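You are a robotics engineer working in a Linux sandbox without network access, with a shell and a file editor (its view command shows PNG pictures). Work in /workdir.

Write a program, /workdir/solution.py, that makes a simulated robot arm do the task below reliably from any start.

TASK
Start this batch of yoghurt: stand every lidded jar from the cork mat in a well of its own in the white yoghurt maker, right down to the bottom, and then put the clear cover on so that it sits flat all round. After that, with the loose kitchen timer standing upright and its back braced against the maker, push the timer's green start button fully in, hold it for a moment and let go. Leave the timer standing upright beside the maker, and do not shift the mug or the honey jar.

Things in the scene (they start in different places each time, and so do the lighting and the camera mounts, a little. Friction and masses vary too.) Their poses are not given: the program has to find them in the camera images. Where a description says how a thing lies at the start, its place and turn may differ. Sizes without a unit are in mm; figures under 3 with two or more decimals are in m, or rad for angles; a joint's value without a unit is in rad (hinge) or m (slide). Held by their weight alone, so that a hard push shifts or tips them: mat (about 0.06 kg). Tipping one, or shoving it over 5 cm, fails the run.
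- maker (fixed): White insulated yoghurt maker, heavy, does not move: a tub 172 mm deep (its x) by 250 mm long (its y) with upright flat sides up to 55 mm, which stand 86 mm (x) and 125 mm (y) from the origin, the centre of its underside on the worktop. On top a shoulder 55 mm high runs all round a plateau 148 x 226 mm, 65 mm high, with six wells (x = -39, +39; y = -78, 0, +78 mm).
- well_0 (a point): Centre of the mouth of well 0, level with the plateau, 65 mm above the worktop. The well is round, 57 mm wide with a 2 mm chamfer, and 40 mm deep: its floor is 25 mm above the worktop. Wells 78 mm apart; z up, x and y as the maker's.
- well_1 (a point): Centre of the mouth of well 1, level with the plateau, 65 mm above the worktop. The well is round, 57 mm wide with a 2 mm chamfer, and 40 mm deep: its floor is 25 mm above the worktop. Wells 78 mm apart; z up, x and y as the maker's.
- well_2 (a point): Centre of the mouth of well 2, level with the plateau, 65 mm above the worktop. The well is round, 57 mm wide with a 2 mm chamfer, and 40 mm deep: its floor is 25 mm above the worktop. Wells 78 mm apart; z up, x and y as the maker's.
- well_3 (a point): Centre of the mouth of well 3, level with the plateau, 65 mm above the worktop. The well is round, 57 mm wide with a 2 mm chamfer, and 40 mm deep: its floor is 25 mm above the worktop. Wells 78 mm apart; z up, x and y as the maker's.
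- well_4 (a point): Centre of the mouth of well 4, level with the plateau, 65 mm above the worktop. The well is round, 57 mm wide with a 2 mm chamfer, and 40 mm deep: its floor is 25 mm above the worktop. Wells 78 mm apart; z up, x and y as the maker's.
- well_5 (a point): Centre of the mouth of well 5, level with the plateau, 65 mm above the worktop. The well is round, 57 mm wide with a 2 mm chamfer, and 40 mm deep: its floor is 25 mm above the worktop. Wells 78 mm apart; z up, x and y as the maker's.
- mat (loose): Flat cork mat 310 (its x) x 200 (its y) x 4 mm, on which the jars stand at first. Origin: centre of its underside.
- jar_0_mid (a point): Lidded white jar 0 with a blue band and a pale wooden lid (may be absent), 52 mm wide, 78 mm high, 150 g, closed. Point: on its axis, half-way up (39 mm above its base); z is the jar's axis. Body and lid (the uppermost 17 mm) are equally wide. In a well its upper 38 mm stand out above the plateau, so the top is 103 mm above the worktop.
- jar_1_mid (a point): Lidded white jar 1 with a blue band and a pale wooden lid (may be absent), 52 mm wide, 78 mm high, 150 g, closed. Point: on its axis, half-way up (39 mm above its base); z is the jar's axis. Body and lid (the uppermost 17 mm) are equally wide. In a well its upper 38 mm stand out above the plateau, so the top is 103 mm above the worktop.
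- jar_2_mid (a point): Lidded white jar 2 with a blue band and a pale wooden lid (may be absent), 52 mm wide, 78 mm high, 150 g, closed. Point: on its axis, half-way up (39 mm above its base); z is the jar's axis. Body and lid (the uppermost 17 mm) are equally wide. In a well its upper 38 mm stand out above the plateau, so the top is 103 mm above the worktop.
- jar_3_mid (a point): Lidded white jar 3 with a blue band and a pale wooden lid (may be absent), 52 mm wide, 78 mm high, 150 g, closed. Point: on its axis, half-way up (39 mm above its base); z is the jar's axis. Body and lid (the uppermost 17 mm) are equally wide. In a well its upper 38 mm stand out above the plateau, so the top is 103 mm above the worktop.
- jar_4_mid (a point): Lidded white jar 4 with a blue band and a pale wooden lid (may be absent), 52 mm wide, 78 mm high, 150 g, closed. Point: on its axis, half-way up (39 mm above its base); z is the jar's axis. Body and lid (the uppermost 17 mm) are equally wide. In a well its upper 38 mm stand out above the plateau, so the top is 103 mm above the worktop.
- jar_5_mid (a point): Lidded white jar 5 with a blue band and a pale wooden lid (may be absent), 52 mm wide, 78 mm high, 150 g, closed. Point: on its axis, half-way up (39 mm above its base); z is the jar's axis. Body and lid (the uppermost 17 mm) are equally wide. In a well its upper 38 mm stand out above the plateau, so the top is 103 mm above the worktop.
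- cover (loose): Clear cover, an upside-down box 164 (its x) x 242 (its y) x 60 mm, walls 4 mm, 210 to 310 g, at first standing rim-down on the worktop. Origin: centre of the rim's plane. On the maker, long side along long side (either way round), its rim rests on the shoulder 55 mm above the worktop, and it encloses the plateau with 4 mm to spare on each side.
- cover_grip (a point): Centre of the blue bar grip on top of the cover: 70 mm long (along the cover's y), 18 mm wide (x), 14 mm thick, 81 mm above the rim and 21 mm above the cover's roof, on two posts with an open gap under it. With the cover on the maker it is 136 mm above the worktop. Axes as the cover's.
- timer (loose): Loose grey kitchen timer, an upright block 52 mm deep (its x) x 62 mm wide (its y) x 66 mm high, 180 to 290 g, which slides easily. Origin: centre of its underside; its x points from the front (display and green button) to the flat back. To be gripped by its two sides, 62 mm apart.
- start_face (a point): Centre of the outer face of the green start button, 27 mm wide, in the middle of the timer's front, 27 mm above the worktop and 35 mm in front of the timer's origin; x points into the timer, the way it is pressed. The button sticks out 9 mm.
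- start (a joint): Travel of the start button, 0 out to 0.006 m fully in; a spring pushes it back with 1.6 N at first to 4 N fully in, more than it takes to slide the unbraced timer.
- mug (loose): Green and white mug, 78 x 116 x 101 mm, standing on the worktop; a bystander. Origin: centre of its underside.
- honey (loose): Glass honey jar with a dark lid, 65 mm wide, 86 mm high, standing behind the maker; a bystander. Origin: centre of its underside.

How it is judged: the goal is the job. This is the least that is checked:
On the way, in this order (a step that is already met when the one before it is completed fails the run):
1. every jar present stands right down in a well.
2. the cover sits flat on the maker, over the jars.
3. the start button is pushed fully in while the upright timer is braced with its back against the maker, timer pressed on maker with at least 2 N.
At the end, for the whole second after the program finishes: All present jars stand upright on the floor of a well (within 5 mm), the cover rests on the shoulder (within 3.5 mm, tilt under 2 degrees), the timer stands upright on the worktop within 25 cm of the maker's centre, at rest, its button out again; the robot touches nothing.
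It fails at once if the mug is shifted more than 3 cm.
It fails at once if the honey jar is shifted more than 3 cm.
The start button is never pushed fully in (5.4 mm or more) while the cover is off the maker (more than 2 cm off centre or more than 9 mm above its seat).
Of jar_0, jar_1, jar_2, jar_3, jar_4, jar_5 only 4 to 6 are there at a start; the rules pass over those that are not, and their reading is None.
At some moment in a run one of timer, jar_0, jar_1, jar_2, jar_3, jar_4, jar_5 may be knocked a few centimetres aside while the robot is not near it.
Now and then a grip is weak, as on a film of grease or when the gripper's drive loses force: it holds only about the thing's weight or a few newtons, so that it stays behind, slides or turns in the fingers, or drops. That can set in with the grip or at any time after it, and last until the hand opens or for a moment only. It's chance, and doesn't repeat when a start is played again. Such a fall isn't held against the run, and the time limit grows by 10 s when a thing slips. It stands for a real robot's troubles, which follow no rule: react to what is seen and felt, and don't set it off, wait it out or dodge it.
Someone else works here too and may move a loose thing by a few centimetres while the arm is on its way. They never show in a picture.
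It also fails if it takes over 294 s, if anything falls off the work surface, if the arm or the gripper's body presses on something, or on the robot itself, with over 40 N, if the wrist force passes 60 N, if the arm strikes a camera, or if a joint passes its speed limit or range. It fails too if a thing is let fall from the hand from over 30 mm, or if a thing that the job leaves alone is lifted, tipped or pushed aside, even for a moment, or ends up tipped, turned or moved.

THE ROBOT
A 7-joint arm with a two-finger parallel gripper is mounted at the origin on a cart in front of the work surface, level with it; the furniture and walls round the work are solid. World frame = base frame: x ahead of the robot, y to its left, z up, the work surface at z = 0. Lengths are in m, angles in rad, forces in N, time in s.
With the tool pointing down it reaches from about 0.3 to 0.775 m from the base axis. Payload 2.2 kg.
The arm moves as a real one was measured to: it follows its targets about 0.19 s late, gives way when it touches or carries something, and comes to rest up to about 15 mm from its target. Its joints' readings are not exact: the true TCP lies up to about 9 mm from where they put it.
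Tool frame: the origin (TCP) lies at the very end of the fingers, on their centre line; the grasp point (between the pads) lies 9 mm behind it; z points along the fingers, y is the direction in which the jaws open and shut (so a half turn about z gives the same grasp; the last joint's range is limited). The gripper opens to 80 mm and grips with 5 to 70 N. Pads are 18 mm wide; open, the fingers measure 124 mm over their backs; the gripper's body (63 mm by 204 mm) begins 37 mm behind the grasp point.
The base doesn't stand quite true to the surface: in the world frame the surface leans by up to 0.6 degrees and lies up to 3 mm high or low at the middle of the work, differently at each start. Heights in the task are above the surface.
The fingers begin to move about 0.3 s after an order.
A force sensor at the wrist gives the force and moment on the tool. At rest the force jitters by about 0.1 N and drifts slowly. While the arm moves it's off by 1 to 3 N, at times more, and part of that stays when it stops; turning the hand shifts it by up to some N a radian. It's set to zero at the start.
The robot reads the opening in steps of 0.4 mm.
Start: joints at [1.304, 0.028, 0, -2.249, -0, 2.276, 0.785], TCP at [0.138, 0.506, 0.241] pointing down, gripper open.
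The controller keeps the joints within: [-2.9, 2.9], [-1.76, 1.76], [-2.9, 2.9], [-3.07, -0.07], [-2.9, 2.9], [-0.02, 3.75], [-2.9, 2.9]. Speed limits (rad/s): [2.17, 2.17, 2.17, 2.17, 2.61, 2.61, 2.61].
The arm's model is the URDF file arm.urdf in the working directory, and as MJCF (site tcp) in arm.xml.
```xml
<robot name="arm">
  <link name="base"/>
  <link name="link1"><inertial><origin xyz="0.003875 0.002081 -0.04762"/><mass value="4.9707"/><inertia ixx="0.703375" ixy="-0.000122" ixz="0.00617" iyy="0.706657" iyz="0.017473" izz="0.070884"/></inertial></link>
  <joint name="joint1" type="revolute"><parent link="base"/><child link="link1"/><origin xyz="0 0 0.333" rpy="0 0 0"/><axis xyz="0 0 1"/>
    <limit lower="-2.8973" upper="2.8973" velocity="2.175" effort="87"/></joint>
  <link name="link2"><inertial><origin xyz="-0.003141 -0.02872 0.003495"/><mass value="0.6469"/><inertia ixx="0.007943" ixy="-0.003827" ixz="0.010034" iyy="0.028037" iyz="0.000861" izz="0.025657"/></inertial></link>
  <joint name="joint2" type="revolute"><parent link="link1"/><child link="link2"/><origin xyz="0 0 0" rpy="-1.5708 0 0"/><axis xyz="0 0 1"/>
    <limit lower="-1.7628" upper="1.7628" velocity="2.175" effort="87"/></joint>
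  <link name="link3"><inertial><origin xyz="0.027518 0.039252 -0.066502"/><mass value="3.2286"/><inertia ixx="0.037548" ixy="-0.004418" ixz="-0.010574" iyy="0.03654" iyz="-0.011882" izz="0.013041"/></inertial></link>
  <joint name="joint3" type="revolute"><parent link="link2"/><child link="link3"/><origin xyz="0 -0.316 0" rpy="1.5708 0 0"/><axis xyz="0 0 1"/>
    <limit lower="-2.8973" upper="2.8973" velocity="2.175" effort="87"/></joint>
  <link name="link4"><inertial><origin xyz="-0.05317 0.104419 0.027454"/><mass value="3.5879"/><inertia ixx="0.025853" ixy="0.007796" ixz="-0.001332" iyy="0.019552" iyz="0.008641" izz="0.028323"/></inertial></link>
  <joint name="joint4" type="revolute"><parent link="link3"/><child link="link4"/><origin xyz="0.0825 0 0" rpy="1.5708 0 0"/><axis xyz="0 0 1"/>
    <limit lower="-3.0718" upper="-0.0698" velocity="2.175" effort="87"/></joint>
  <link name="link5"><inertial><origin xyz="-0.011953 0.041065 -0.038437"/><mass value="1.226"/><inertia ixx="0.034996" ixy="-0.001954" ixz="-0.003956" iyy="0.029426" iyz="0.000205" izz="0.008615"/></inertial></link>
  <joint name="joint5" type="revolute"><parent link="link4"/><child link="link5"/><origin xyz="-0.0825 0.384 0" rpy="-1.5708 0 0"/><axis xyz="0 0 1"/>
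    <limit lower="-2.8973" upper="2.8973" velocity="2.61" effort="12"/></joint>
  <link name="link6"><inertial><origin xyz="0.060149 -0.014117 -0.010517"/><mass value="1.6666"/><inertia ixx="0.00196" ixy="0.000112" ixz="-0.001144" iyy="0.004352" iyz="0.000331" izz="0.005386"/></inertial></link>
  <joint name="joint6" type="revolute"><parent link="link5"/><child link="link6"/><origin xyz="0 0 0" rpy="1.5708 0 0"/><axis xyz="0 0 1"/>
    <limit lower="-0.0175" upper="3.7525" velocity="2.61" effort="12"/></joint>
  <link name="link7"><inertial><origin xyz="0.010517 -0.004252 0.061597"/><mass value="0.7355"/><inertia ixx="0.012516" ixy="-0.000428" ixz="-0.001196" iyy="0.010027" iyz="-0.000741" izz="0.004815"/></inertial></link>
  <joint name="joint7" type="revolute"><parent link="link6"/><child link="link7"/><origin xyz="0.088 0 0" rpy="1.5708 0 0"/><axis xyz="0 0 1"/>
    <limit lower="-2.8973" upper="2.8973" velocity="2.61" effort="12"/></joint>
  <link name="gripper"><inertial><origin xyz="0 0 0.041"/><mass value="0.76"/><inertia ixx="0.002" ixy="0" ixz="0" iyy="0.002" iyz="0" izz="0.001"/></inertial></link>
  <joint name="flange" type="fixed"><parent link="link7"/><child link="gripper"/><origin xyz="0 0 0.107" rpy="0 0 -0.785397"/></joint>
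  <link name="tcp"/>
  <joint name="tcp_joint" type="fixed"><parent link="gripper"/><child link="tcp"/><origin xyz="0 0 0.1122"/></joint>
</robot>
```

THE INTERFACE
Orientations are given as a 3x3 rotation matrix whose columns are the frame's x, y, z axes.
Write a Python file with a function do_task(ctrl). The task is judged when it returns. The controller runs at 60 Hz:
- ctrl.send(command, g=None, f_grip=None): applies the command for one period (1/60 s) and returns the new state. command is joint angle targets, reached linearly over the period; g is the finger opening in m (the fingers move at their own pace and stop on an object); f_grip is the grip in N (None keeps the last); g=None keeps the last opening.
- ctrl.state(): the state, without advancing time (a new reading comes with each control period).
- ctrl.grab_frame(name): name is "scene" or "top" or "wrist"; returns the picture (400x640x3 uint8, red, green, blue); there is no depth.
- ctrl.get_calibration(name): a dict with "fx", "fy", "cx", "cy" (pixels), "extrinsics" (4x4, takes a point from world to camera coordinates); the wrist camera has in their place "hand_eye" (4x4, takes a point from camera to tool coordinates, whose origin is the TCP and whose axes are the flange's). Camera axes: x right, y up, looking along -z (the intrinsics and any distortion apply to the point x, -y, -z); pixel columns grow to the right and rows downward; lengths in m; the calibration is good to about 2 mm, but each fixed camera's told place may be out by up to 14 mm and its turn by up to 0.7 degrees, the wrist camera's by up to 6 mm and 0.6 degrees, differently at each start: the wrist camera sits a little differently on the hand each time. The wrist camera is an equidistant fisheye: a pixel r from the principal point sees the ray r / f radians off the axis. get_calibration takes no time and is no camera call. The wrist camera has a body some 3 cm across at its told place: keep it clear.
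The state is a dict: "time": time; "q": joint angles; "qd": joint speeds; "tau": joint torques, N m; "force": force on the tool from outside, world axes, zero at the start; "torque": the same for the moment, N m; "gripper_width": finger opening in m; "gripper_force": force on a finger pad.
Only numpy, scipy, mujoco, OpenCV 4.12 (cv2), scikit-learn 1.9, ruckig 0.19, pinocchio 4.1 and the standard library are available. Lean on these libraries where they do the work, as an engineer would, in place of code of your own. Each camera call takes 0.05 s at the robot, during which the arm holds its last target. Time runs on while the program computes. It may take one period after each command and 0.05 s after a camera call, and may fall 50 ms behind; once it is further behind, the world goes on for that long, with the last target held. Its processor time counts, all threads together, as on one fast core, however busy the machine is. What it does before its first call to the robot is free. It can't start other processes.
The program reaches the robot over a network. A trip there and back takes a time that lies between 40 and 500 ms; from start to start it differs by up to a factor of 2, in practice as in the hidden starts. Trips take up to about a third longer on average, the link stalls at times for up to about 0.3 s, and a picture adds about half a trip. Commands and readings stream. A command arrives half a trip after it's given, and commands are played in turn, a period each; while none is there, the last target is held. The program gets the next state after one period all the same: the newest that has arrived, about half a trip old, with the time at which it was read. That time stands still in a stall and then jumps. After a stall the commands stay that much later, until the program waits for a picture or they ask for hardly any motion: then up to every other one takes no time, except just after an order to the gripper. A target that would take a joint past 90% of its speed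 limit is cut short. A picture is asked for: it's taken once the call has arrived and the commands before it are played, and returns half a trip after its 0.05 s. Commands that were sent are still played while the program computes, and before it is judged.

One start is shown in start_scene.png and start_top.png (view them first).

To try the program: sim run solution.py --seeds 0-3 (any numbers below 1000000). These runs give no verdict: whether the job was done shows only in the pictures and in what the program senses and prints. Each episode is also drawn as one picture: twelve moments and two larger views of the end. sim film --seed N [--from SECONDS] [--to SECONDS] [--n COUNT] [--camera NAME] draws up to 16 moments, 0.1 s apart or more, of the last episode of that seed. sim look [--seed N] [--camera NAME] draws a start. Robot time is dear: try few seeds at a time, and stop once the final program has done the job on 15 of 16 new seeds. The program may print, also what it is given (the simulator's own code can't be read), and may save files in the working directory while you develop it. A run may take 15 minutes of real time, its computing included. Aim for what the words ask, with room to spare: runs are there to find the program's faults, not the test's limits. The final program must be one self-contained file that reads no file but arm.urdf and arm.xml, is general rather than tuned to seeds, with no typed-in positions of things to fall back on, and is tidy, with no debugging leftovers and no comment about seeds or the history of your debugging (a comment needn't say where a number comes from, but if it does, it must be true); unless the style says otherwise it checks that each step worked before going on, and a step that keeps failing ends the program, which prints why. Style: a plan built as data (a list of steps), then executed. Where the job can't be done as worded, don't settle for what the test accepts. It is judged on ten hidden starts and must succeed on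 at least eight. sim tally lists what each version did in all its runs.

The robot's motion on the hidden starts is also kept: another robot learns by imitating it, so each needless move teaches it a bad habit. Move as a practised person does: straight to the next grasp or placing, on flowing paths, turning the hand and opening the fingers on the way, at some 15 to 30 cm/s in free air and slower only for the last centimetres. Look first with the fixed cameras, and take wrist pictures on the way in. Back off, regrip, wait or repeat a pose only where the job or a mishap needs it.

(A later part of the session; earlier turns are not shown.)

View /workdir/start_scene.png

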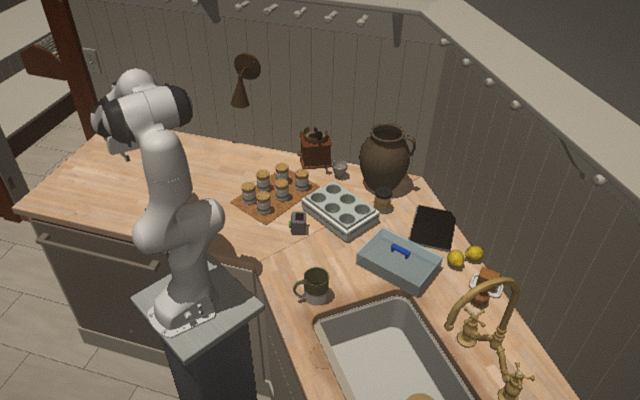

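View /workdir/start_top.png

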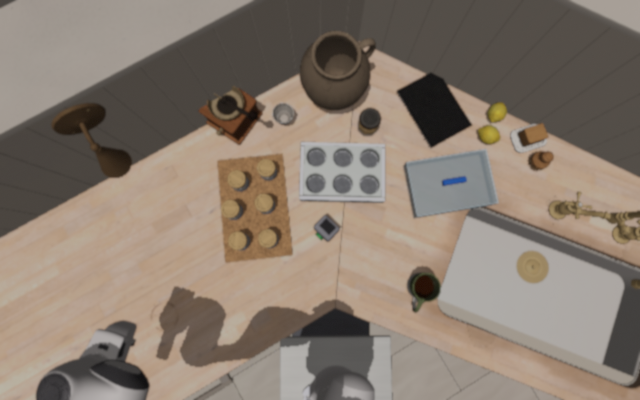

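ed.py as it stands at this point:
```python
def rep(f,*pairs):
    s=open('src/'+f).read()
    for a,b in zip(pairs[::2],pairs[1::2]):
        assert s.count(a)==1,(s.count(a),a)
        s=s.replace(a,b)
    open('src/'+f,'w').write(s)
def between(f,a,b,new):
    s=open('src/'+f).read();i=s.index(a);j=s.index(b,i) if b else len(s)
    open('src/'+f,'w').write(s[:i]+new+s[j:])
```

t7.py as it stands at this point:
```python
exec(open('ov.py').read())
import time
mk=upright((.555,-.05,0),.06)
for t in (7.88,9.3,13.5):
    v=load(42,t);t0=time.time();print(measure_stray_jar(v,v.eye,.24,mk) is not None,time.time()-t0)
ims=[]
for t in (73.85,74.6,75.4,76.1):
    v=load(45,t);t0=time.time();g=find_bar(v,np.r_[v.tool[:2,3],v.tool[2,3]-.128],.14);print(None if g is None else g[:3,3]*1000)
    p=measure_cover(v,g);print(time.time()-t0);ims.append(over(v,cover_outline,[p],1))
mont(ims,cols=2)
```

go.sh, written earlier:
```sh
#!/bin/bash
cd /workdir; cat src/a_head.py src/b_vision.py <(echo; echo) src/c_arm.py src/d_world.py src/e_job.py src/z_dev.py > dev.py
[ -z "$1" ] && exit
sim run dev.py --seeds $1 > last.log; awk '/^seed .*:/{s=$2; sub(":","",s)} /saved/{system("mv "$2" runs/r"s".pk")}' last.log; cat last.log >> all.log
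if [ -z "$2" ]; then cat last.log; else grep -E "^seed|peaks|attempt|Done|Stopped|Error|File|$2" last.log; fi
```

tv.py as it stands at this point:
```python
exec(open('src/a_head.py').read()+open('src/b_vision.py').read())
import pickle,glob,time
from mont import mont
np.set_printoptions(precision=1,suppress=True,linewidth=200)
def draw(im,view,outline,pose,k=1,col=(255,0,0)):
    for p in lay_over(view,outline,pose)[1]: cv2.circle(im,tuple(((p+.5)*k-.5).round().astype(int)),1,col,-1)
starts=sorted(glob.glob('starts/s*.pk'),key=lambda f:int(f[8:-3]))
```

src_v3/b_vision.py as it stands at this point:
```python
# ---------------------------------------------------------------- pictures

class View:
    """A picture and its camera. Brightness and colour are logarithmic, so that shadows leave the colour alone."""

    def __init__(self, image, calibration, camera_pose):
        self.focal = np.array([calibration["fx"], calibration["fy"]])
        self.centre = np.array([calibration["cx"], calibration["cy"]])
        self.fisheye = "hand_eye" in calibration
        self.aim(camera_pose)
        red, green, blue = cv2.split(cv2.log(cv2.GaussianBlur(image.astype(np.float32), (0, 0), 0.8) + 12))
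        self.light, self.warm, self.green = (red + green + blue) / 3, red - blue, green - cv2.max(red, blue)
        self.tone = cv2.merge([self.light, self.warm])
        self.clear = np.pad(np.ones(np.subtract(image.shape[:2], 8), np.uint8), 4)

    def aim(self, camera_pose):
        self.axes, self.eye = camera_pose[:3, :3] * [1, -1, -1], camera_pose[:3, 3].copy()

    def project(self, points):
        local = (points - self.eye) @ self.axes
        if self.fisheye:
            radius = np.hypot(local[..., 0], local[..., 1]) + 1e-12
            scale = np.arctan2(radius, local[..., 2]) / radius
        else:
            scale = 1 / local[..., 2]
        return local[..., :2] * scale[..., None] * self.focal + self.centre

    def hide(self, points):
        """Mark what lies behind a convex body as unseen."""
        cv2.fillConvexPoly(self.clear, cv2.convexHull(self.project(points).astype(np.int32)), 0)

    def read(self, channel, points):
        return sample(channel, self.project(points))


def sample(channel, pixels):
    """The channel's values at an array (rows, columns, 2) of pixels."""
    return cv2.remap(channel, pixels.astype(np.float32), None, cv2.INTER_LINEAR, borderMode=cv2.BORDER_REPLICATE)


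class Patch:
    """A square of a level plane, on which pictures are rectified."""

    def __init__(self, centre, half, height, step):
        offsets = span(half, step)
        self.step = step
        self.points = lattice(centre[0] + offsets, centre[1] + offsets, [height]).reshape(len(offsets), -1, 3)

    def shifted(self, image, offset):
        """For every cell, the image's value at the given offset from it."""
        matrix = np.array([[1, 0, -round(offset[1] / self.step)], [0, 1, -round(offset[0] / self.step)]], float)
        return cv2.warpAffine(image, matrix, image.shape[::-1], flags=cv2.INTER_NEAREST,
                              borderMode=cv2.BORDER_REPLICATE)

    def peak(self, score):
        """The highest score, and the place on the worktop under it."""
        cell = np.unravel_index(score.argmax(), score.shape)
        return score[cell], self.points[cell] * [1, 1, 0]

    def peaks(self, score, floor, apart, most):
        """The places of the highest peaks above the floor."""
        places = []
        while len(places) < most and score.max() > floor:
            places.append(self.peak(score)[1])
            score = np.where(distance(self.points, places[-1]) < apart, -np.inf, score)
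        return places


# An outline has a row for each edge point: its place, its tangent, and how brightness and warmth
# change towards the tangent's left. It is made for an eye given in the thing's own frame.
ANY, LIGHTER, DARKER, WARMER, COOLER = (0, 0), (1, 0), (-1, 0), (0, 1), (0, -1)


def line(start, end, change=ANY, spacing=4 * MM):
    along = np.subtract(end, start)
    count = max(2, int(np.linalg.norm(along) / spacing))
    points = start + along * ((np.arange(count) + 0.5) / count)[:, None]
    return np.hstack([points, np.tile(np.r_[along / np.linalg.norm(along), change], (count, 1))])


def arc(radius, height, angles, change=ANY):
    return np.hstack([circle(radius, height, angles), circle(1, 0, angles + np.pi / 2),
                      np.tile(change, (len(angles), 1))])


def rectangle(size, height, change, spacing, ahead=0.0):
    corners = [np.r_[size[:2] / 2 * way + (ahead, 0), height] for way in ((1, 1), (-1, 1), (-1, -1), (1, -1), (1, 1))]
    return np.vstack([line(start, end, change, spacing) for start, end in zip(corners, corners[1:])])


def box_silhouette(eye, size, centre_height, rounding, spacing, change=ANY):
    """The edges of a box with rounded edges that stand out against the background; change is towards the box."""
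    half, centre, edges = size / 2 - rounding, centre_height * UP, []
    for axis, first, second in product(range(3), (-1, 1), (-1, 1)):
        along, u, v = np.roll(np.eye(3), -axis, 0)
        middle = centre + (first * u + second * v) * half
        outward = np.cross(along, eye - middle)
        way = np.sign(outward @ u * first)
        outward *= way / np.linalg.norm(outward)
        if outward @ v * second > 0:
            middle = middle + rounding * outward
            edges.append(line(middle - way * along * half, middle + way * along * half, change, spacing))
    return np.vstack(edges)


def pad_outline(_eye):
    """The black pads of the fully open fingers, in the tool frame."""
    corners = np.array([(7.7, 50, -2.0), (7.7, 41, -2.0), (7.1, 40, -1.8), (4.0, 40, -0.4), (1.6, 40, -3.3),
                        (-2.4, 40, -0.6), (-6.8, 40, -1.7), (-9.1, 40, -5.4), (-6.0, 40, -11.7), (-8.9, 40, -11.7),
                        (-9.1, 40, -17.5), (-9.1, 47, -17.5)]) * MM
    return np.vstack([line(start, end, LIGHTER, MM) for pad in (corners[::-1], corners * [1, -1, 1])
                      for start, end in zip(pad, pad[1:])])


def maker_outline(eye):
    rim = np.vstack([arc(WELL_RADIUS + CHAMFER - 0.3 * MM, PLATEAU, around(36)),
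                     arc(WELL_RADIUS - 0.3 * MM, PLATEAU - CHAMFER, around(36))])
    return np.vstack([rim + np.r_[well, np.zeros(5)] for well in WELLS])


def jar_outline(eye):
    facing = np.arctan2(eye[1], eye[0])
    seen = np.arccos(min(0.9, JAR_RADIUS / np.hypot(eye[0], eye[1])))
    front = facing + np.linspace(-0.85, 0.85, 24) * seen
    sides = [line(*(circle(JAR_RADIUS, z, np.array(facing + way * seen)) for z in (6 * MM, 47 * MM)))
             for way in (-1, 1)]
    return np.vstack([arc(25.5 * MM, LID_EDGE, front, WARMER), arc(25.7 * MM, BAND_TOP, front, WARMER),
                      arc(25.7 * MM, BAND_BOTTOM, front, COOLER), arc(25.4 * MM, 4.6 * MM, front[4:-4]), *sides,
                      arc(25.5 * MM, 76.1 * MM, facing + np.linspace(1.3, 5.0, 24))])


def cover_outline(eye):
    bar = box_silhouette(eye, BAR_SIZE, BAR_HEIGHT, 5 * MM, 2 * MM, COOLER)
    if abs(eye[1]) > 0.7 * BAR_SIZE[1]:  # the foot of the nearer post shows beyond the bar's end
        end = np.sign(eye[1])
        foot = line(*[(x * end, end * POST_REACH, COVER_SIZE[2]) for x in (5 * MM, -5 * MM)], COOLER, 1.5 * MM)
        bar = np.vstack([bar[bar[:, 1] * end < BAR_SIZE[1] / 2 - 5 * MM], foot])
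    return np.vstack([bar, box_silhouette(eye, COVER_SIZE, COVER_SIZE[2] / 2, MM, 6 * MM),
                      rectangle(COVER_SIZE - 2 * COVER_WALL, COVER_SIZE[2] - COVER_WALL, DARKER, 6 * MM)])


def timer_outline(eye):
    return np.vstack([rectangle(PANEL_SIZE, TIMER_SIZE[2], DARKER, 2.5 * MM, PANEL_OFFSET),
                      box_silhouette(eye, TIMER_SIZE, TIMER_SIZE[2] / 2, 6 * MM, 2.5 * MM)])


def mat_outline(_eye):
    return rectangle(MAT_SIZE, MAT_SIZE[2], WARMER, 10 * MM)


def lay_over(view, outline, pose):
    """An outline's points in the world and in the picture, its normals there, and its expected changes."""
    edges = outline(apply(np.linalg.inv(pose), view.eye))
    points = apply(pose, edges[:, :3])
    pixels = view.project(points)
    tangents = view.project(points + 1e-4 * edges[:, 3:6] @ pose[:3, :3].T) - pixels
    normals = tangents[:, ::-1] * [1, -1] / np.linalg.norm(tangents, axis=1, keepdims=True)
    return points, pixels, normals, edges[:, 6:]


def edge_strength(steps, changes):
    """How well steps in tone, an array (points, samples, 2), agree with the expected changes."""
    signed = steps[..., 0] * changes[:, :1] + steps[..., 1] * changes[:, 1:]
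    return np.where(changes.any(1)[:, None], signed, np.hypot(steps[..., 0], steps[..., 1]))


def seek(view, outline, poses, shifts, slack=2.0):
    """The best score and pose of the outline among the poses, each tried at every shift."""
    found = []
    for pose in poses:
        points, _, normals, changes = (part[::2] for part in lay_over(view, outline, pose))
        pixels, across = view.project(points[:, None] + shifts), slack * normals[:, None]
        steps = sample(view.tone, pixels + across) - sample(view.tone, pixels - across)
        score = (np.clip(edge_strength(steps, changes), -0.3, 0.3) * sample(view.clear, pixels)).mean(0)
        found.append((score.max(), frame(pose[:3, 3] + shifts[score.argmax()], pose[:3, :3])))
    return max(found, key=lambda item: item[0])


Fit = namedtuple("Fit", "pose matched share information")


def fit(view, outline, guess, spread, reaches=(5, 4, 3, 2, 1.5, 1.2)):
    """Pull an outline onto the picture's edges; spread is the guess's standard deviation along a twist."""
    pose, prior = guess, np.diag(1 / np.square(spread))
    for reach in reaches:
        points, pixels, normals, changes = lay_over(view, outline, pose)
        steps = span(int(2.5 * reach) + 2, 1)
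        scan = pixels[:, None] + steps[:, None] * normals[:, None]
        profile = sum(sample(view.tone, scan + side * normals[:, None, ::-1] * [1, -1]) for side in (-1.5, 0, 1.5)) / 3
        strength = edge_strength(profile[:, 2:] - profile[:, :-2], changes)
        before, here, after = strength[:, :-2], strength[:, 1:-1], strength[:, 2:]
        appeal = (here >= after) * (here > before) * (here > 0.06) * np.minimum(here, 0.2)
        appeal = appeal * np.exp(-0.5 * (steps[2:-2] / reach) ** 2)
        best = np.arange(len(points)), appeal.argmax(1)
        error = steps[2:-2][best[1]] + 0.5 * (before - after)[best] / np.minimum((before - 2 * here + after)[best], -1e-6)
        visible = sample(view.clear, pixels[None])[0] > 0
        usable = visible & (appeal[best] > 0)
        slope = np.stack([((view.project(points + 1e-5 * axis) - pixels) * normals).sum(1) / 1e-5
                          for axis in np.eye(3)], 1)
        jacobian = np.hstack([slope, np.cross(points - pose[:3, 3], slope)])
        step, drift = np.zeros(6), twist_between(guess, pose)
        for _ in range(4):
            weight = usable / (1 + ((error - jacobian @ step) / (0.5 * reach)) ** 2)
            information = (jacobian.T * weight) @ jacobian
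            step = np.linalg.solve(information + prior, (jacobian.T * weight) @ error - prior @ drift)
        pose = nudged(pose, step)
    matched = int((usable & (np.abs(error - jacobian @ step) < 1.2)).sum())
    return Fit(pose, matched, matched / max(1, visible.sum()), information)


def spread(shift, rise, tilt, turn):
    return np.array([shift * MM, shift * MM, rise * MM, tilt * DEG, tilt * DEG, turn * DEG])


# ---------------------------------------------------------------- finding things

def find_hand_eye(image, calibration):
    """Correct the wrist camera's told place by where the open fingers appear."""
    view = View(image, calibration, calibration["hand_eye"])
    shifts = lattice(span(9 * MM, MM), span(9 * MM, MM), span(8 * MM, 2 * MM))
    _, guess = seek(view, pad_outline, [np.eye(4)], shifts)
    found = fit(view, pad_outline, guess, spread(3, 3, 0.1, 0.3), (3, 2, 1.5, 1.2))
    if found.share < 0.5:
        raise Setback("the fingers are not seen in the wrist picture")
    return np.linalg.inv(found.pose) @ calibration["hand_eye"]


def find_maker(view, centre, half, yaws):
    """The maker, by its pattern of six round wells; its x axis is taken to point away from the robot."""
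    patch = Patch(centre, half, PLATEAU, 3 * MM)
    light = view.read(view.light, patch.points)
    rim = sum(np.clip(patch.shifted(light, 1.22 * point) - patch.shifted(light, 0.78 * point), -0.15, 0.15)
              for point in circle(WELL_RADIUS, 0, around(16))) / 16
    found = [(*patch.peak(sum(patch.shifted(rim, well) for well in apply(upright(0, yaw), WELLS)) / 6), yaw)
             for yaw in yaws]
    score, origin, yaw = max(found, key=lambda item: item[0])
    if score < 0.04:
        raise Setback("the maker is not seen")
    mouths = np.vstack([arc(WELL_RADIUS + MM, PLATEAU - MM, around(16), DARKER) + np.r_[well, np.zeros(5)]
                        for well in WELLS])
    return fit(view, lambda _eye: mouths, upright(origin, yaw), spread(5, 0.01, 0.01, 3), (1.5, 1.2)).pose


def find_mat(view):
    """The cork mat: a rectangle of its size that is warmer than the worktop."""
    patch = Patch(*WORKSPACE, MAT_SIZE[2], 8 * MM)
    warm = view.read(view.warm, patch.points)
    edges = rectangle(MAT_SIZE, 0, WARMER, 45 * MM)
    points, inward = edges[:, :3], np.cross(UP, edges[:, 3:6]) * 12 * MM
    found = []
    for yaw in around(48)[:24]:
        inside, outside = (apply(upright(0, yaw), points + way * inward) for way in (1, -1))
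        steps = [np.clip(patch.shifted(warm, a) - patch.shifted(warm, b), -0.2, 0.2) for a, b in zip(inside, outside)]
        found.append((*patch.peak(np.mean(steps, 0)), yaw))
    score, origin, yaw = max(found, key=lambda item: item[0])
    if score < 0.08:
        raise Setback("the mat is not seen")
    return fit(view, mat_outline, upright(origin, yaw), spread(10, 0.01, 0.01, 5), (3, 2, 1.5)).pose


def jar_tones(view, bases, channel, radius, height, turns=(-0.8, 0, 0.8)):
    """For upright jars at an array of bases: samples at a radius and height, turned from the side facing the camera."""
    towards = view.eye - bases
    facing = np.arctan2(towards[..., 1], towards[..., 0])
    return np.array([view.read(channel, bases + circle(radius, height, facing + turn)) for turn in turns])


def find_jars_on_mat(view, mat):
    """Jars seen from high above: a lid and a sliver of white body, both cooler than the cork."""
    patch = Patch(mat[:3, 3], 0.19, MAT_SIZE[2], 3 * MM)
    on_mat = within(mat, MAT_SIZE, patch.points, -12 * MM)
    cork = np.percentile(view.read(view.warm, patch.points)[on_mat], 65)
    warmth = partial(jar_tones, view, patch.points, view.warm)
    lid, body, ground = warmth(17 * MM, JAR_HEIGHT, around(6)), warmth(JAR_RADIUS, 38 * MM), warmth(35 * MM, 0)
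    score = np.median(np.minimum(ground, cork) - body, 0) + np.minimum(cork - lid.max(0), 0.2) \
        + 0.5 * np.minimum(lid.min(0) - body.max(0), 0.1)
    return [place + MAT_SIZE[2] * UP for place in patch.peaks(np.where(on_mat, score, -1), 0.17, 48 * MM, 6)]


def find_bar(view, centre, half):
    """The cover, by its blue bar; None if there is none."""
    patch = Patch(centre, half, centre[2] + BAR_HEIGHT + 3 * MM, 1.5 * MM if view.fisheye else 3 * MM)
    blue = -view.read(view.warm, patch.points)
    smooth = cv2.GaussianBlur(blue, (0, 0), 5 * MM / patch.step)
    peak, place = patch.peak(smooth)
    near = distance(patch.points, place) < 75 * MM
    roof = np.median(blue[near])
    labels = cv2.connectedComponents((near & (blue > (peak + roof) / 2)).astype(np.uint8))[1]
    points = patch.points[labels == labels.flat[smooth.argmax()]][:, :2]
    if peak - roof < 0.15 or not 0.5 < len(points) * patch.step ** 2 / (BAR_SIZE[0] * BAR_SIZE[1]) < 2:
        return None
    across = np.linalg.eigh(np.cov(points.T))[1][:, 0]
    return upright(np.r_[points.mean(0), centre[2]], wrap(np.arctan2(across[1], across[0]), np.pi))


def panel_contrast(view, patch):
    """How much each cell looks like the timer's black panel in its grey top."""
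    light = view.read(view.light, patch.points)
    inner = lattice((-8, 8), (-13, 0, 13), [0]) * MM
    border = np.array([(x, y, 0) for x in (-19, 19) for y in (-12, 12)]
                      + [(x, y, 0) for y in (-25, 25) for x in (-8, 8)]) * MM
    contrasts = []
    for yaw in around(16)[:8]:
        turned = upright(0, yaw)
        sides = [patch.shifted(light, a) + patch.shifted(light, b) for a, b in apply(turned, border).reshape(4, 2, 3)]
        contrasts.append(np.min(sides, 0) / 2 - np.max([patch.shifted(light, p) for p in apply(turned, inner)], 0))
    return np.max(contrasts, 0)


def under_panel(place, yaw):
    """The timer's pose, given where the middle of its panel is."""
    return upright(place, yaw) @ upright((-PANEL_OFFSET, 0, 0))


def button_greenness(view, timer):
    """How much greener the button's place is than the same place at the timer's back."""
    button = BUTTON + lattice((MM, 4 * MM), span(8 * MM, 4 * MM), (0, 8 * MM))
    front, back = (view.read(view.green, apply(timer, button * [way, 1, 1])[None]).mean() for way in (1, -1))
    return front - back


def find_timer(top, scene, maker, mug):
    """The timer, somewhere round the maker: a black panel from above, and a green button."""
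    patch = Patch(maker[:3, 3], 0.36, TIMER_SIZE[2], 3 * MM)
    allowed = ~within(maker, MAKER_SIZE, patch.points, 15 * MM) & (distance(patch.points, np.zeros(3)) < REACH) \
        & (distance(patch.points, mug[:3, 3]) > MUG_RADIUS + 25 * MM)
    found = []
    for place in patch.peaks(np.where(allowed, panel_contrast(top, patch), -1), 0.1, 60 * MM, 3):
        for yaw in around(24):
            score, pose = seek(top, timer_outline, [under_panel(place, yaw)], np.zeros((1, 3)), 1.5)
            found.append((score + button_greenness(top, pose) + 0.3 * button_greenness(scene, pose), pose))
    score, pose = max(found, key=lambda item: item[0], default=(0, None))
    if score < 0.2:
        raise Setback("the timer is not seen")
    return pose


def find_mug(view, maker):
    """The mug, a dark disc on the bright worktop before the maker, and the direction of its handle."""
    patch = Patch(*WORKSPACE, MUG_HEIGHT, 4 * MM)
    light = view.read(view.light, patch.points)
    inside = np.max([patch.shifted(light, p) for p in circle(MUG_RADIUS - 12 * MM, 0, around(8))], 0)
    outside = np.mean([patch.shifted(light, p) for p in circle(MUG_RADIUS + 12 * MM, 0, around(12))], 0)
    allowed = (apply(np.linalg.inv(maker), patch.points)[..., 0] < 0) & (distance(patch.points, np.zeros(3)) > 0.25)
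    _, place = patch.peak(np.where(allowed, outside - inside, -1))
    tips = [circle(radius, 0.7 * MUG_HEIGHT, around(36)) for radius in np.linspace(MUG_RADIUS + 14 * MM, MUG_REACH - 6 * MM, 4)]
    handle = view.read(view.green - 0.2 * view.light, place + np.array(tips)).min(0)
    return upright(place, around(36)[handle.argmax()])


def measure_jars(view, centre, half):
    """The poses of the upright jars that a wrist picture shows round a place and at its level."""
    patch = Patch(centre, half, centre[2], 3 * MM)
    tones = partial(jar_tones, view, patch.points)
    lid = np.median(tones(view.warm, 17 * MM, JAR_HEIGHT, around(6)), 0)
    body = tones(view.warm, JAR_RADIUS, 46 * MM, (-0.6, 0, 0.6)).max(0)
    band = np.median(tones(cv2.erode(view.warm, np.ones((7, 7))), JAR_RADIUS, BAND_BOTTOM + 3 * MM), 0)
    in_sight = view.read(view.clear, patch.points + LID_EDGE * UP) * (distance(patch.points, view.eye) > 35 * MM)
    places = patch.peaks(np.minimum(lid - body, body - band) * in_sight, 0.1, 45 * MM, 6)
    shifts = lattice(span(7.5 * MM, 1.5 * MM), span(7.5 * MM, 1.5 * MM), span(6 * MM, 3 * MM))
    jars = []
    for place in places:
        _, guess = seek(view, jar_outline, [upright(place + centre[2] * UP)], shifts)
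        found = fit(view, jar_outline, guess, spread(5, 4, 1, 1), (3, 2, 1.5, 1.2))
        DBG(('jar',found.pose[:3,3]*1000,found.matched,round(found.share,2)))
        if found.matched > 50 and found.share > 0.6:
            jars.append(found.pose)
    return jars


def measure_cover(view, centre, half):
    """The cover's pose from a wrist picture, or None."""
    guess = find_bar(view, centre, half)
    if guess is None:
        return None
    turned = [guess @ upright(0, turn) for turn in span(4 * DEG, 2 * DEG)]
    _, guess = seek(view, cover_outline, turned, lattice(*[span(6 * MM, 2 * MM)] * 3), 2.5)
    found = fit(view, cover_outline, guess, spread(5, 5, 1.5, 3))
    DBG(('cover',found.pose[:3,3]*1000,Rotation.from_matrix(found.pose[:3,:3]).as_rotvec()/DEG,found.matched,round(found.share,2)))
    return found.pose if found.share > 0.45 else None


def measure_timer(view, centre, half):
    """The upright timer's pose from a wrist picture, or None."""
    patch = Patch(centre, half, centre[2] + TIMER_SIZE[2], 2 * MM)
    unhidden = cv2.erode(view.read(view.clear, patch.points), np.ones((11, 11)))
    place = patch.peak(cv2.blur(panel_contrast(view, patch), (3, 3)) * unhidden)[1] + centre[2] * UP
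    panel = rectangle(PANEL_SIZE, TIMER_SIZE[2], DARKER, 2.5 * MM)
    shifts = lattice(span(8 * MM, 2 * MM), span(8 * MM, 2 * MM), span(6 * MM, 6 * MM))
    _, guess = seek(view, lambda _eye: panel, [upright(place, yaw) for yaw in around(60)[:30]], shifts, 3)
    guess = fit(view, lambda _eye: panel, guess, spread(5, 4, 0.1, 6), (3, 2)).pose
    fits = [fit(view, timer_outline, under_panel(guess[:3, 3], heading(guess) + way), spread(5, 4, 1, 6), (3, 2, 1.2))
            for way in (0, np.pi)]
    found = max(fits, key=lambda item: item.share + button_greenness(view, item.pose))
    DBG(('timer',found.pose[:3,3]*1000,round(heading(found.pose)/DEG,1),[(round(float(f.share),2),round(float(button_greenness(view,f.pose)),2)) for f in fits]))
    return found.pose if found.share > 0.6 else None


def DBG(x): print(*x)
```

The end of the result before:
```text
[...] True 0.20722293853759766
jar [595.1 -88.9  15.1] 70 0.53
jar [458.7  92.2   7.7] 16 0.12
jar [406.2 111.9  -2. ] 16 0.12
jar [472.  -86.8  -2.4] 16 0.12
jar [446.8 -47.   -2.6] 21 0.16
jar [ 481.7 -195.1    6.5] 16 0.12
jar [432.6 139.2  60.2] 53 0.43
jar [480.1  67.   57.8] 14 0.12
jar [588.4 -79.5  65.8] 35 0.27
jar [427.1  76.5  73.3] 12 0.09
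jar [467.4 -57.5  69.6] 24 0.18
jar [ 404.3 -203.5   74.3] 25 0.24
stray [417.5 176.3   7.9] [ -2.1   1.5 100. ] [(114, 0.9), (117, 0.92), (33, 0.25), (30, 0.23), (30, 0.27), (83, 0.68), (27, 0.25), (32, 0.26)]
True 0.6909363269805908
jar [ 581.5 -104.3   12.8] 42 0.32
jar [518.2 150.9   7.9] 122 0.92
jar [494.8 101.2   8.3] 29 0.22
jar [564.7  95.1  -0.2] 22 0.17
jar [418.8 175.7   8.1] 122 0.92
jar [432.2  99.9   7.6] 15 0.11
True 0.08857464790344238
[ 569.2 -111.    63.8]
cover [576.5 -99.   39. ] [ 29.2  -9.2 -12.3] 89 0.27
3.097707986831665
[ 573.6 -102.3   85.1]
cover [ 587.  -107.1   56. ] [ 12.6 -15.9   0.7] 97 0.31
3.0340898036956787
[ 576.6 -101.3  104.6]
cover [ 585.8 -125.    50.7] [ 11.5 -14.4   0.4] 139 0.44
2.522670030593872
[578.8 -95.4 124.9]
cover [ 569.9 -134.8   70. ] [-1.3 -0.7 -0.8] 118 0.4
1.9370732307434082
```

```bash
cd /workdir && python - <<'E'
from ed import *
between('b_vision.py','def measure_cover','def measure_timer','''def askew_covers(view, guess):
    """Likely poses of a cover that fell and lies askew, by an evolutionary search round the place of its bar."""
    bar, random = apply(guess, BAR_HEIGHT * UP), np.random.default_rng(0)
    roof = rectangle(COVER_SIZE - 2 * COVER_WALL, COVER_SIZE[2] - COVER_WALL, DARKER, 16 * MM)
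    grip = rectangle(BAR_SIZE, BAR_HEIGHT + 2 * MM, COOLER, 8 * MM)
    edges = np.vstack([roof, grip])
    ends = [apply(guess, edges[:, :3] + way * 2 * MM * np.cross(UP, edges[:, 3:6])) - bar for way in (1, -1)]
    scatter = np.array([14 * DEG, 14 * DEG, 6 * DEG, 5 * MM, 5 * MM, 0.15])  # turn, shift, share of the way to the eye
    trials = np.zeros((60, 6))
    for scale in (1, 0.4, 0.3, 0.2, 0.15, 0.1, 0.07):
        trials = np.vstack([trials, trials.repeat(50, 0) + scale * scatter * random.normal(size=(3000, 6))])
        rotations = Rotation.from_rotvec(trials[:, :3]).as_matrix()
        bars = bar + trials[:, 3:] * [1, 1, 0] + trials[:, 5:] * (view.eye - bar)
        inside, outside = (view.project(bars[:, None] + end @ rotations.transpose(0, 2, 1)) for end in ends)
        steps = (sample(view.tone, inside) - sample(view.tone, outside)).transpose(1, 0, 2)
        score = (np.clip(edge_strength(steps, edges[:, 6:]), -0.1, 0.1) * sample(view.clear, inside).T).sum(0)
        best = np.argsort(-score)[:60]
        trials, poses = trials[best], [frame(bars[i] - rotations[i] @ bar, rotations[i]) @ guess for i in best[::10]]
    return poses


def measure_cover(view, guess):
    """The cover's pose from a wrist picture, or None; it is sought level at first, then askew."""
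    if guess is None:
        return None
    turned = [guess @ upright(0, turn) for turn in span(4 * DEG, 2 * DEG)]
    _, level = seek(view, cover_outline, turned, lattice(*[span(6 * MM, 2 * MM)] * 3), 2.5)
    fits = [fit(view, cover_outline, level, spread(5, 5, 1.5, 3))]
    if fits[0].share < 0.7:
        fits += [fit(view, cover_outline, pose, spread(10, 10, 5, 5)) for pose in askew_covers(view, guess)]
    found = max(fits, key=lambda item: item.share)
    DBG(('cover',found.pose[:3,3]*1000,Rotation.from_matrix(found.pose[:3,:3]).as_rotvec()/DEG,found.matched,[round(float(f.share),2) for f in fits]))
    return found.pose if found.share > 0.55 else None


''')
E
./go.sh; cat > t7.py <<'E'
exec(open('ov.py').read())
import time
ims=[]
for s,t in ((45,73.85),(45,74.6),(45,75.4),(45,76.1),(43,73.5),(43,74.5),(44,101.7),(46,79.5)):
    v=load(s,t);t0=time.time();g=find_bar(v,np.r_[v.tool[:2,3],v.tool[2,3]-.128],.14)
    p=measure_cover(v,g);print(time.time()-t0);ims.append(over(v,cover_outline,[p],1))
mont(ims,cols=3)
E
python t7.py
```

View /workdir/m.png

```text
cover [556.  -88.7  42.9] [ 35.4   6.1 -10.8] 84 [0.19, 0.25, 0.25, 0.25, 0.24, 0.23, 0.23]
0.4826836585998535
cover [548.9 -86.9  41.1] [35.  11.6 -7.4] 107 [0.17, 0.3, 0.3, 0.3, 0.28, 0.29, 0.3]
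0.4363381862640381
cover [ 586.2 -129.3   47.9] [ 12.1 -15.2   0.8] 185 [0.18, 0.59, 0.59, 0.59, 0.59, 0.59, 0.59]
0.38492751121520996
cover [ 586.5 -129.1   48.1] [ 12.1 -15.2   0.7] 197 [0.14, 0.61, 0.61, 0.61, 0.61, 0.61, 0.6]
0.4856729507446289
cover [ 576.2 -124.2   57.3] [21.  -0.5  3.7] 121 [0.25, 0.53, 0.53, 0.53, 0.53, 0.53, 0.53]
0.4082832336425781
cover [ 576.2 -124.2   57.3] [21.  -0.5  3.7] 121 [0.25, 0.53, 0.53, 0.53, 0.53, 0.53, 0.53]
0.37839794158935547
cover [ 551.8 -166.8   61.5] [22.5  2.3  4.5] 133 [0.32, 0.47, 0.47, 0.47, 0.46, 0.46, 0.49]
0.5181434154510498
cover [653.2  22.9  74.6] [ 7.4 -1.7  2.6] 125 [0.72]
0.05677461624145508
```

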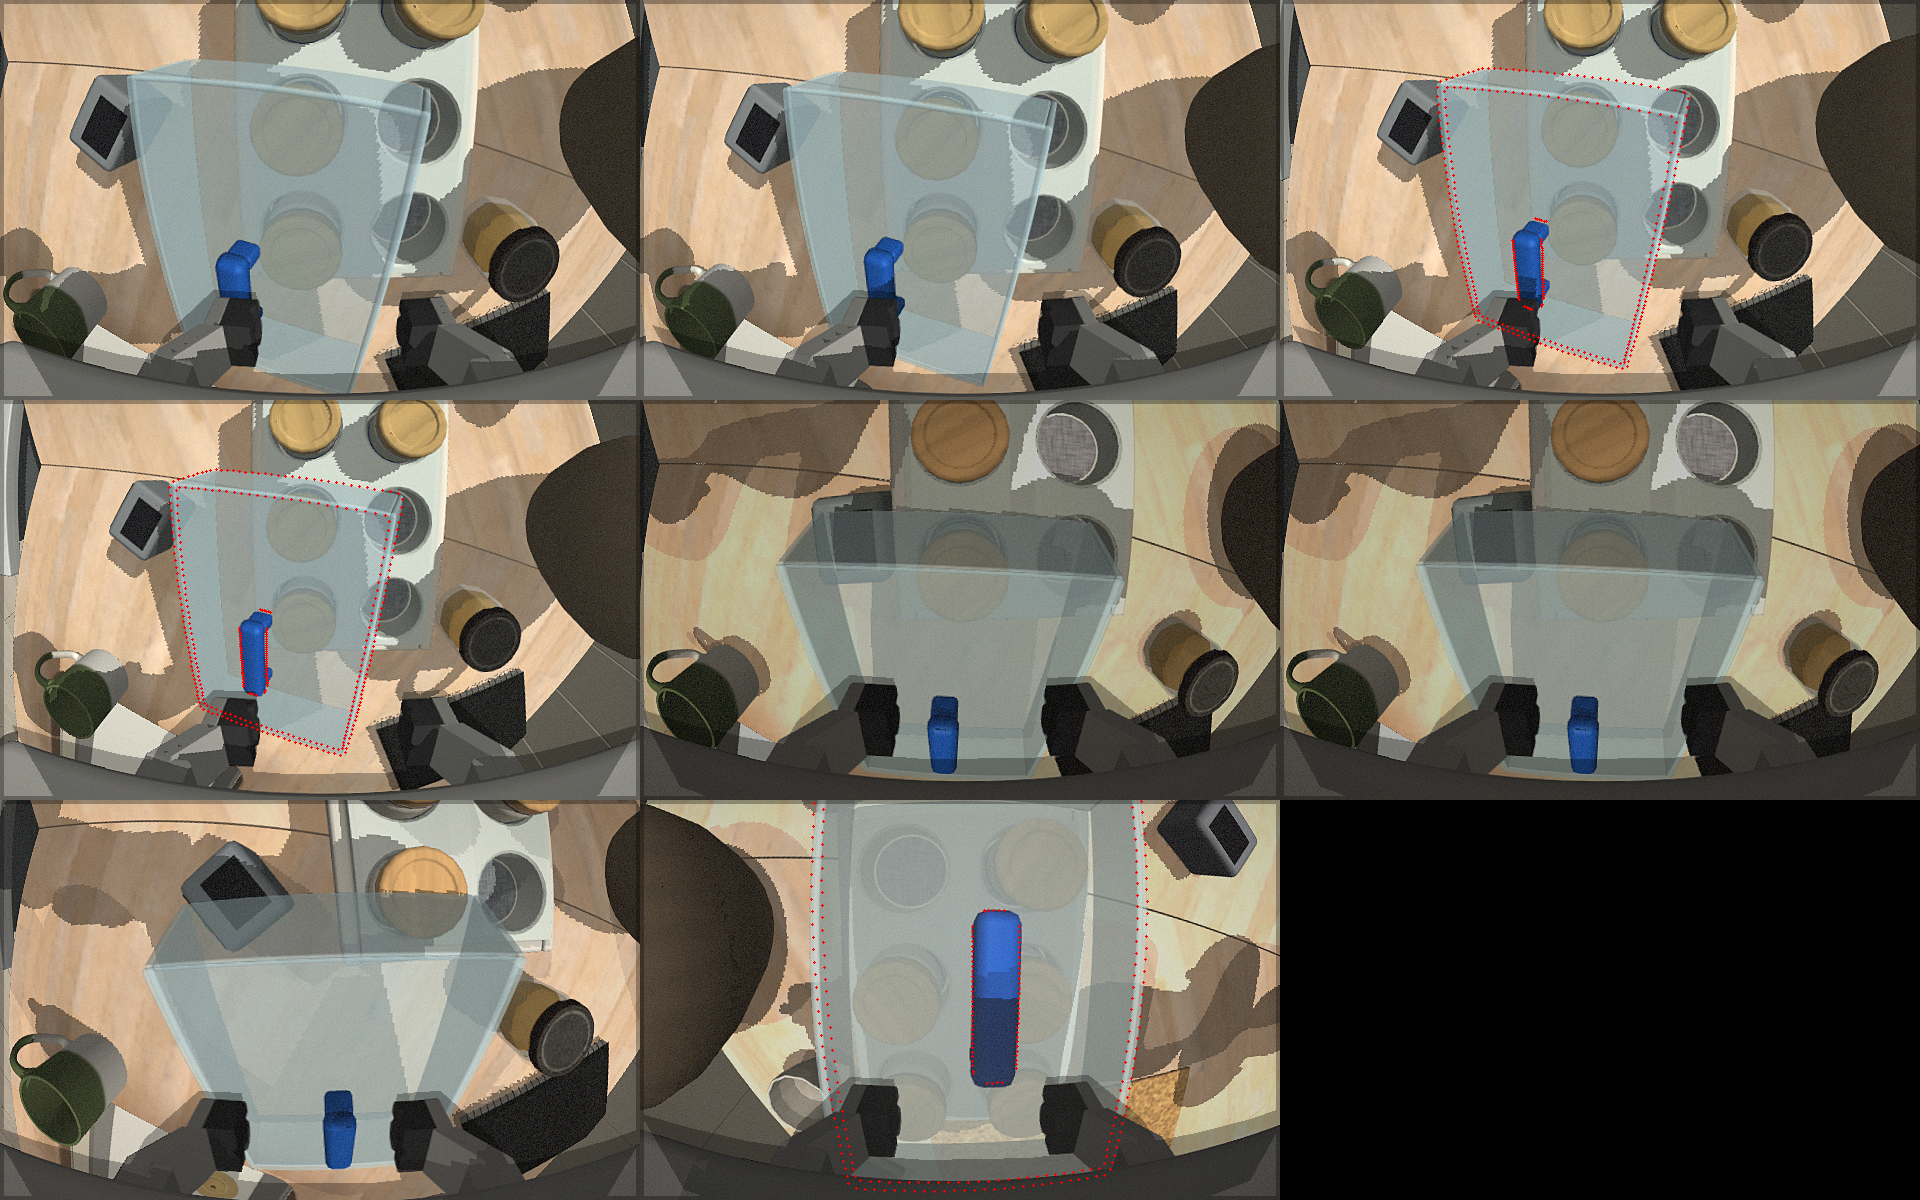

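```bash
cd /workdir && python - <<'E'
from ed import *
between('b_vision.py','def askew_covers','def measure_timer','''def askew_cover(view, guess, random):
    """A likely pose of a cover that fell and lies askew, by an evolutionary search round the place of its bar."""
    bar = apply(guess, BAR_HEIGHT * UP)
    edges = np.vstack([rectangle(COVER_SIZE - 2 * COVER_WALL, COVER_SIZE[2] - COVER_WALL, DARKER, 20 * MM),
                       rectangle(COVER_SIZE, 0, COOLER, 30 * MM), rectangle(BAR_SIZE, BAR_HEIGHT + 2 * MM, COOLER, 8 * MM)])
    sides = [apply(guess, edges[:, :3] + way * 2 * MM * np.cross(UP, edges[:, 3:6])) - bar for way in (1, -1)]
    scatter = np.array([14 * DEG, 14 * DEG, 5 * DEG, 8 * MM, 8 * MM, 0.15])  # turn, shift, share of the way to the eye
    trials = np.zeros((20, 6))
    for scale in (1, 0.5, 0.4, 0.3, 0.2, 0.15, 0.1):
        trials = np.vstack([trials, trials.repeat(50, 0) + scale * scatter * random.normal(size=(1000, 6))])
        rotations = Rotation.from_rotvec(trials[:, :3]).as_matrix()
        bars = bar + trials[:, 3:] * [1, 1, 0] + trials[:, 5:] * (view.eye - bar)
        inside, outside = (view.project(bars[:, None] + side @ rotations.transpose(0, 2, 1)) for side in sides)
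        steps = (sample(view.tone, inside) - sample(view.tone, outside)).transpose(1, 0, 2)
        score = (np.clip(edge_strength(steps, edges[:, 6:]), -0.1, 0.1) * sample(view.clear, inside).T).sum(0)
        best = np.argsort(-score)[:20]
        trials = trials[best]
    return frame(bars[best[0]] - rotations[best[0]] @ bar, rotations[best[0]]) @ guess


def measure_cover(view, guess):
    """The cover's pose from a wrist picture, or None; it is sought level at first, then askew."""
    if guess is None:
        return None

    def refined(pose, tilt):
        turned = [pose @ upright(0, turn) for turn in span(4 * DEG, 2 * DEG)]
        _, pose = seek(view, cover_outline, turned, lattice(*[span(6 * MM, 2 * MM)] * 3), 2.5)
        return fit(view, cover_outline, pose, spread(5, 5, tilt, 3))

    fits, random = [refined(guess, 1.5)], np.random.default_rng(0)
    while fits[-1].share < 0.75 and len(fits) < 9:
        fits.append(refined(askew_cover(view, guess, random), 5))
    found = max(fits, key=lambda item: item.share)
    DBG(('cover',found.pose[:3,3]*1000,Rotation.from_matrix(found.pose[:3,:3]).as_rotvec()/DEG,found.matched,[round(float(f.share),2) for f in fits]))
    return found.pose if found.share > 0.55 else None


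''')
E
./go.sh; python t7.py
```

View /workdir/m.png

```text
cover [549.7 -89.6  39.4] [34.3  9.9 -5.2] 83 [0.19, 0.21, 0.25, 0.24, 0.2, 0.23, 0.22, 0.21, 0.24]
1.4182143211364746
cover [ 572.9 -132.2   65. ] [ 3.8 -2.9 -0.2] 95 [0.17, 0.19, 0.21, 0.24, 0.39, 0.3, 0.26, 0.3, 0.27]
1.2986257076263428
cover [ 571.6 -129.6   60.2] [ 9.3 -2.   1.4] 104 [0.18, 0.33, 0.33, 0.34, 0.24, 0.34, 0.24, 0.27, 0.34]
1.307297706604004
cover [ 568.3 -114.1   71.4] [15.7  1.4  3.2] 145 [0.14, 0.41, 0.21, 0.42, 0.19, 0.29, 0.45, 0.23, 0.41]
1.2558135986328125
cover [ 578.  -152.4   46.4] [20.9 -0.3  3.7] 158 [0.25, 0.55, 0.53, 0.54, 0.82]
0.6356556415557861
cover [ 578.  -152.4   46.4] [20.9 -0.3  3.7] 158 [0.25, 0.55, 0.53, 0.54, 0.82]
0.6504056453704834
cover [ 554.8 -184.    51.2] [25.1  1.   6.1] 232 [0.32, 0.3, 0.37, 0.31, 0.85]
0.645341157913208
cover [658.8  26.7  74.2] [10.  -5.7  0.8] 143 [0.72, 0.81]
0.21048474311828613
```

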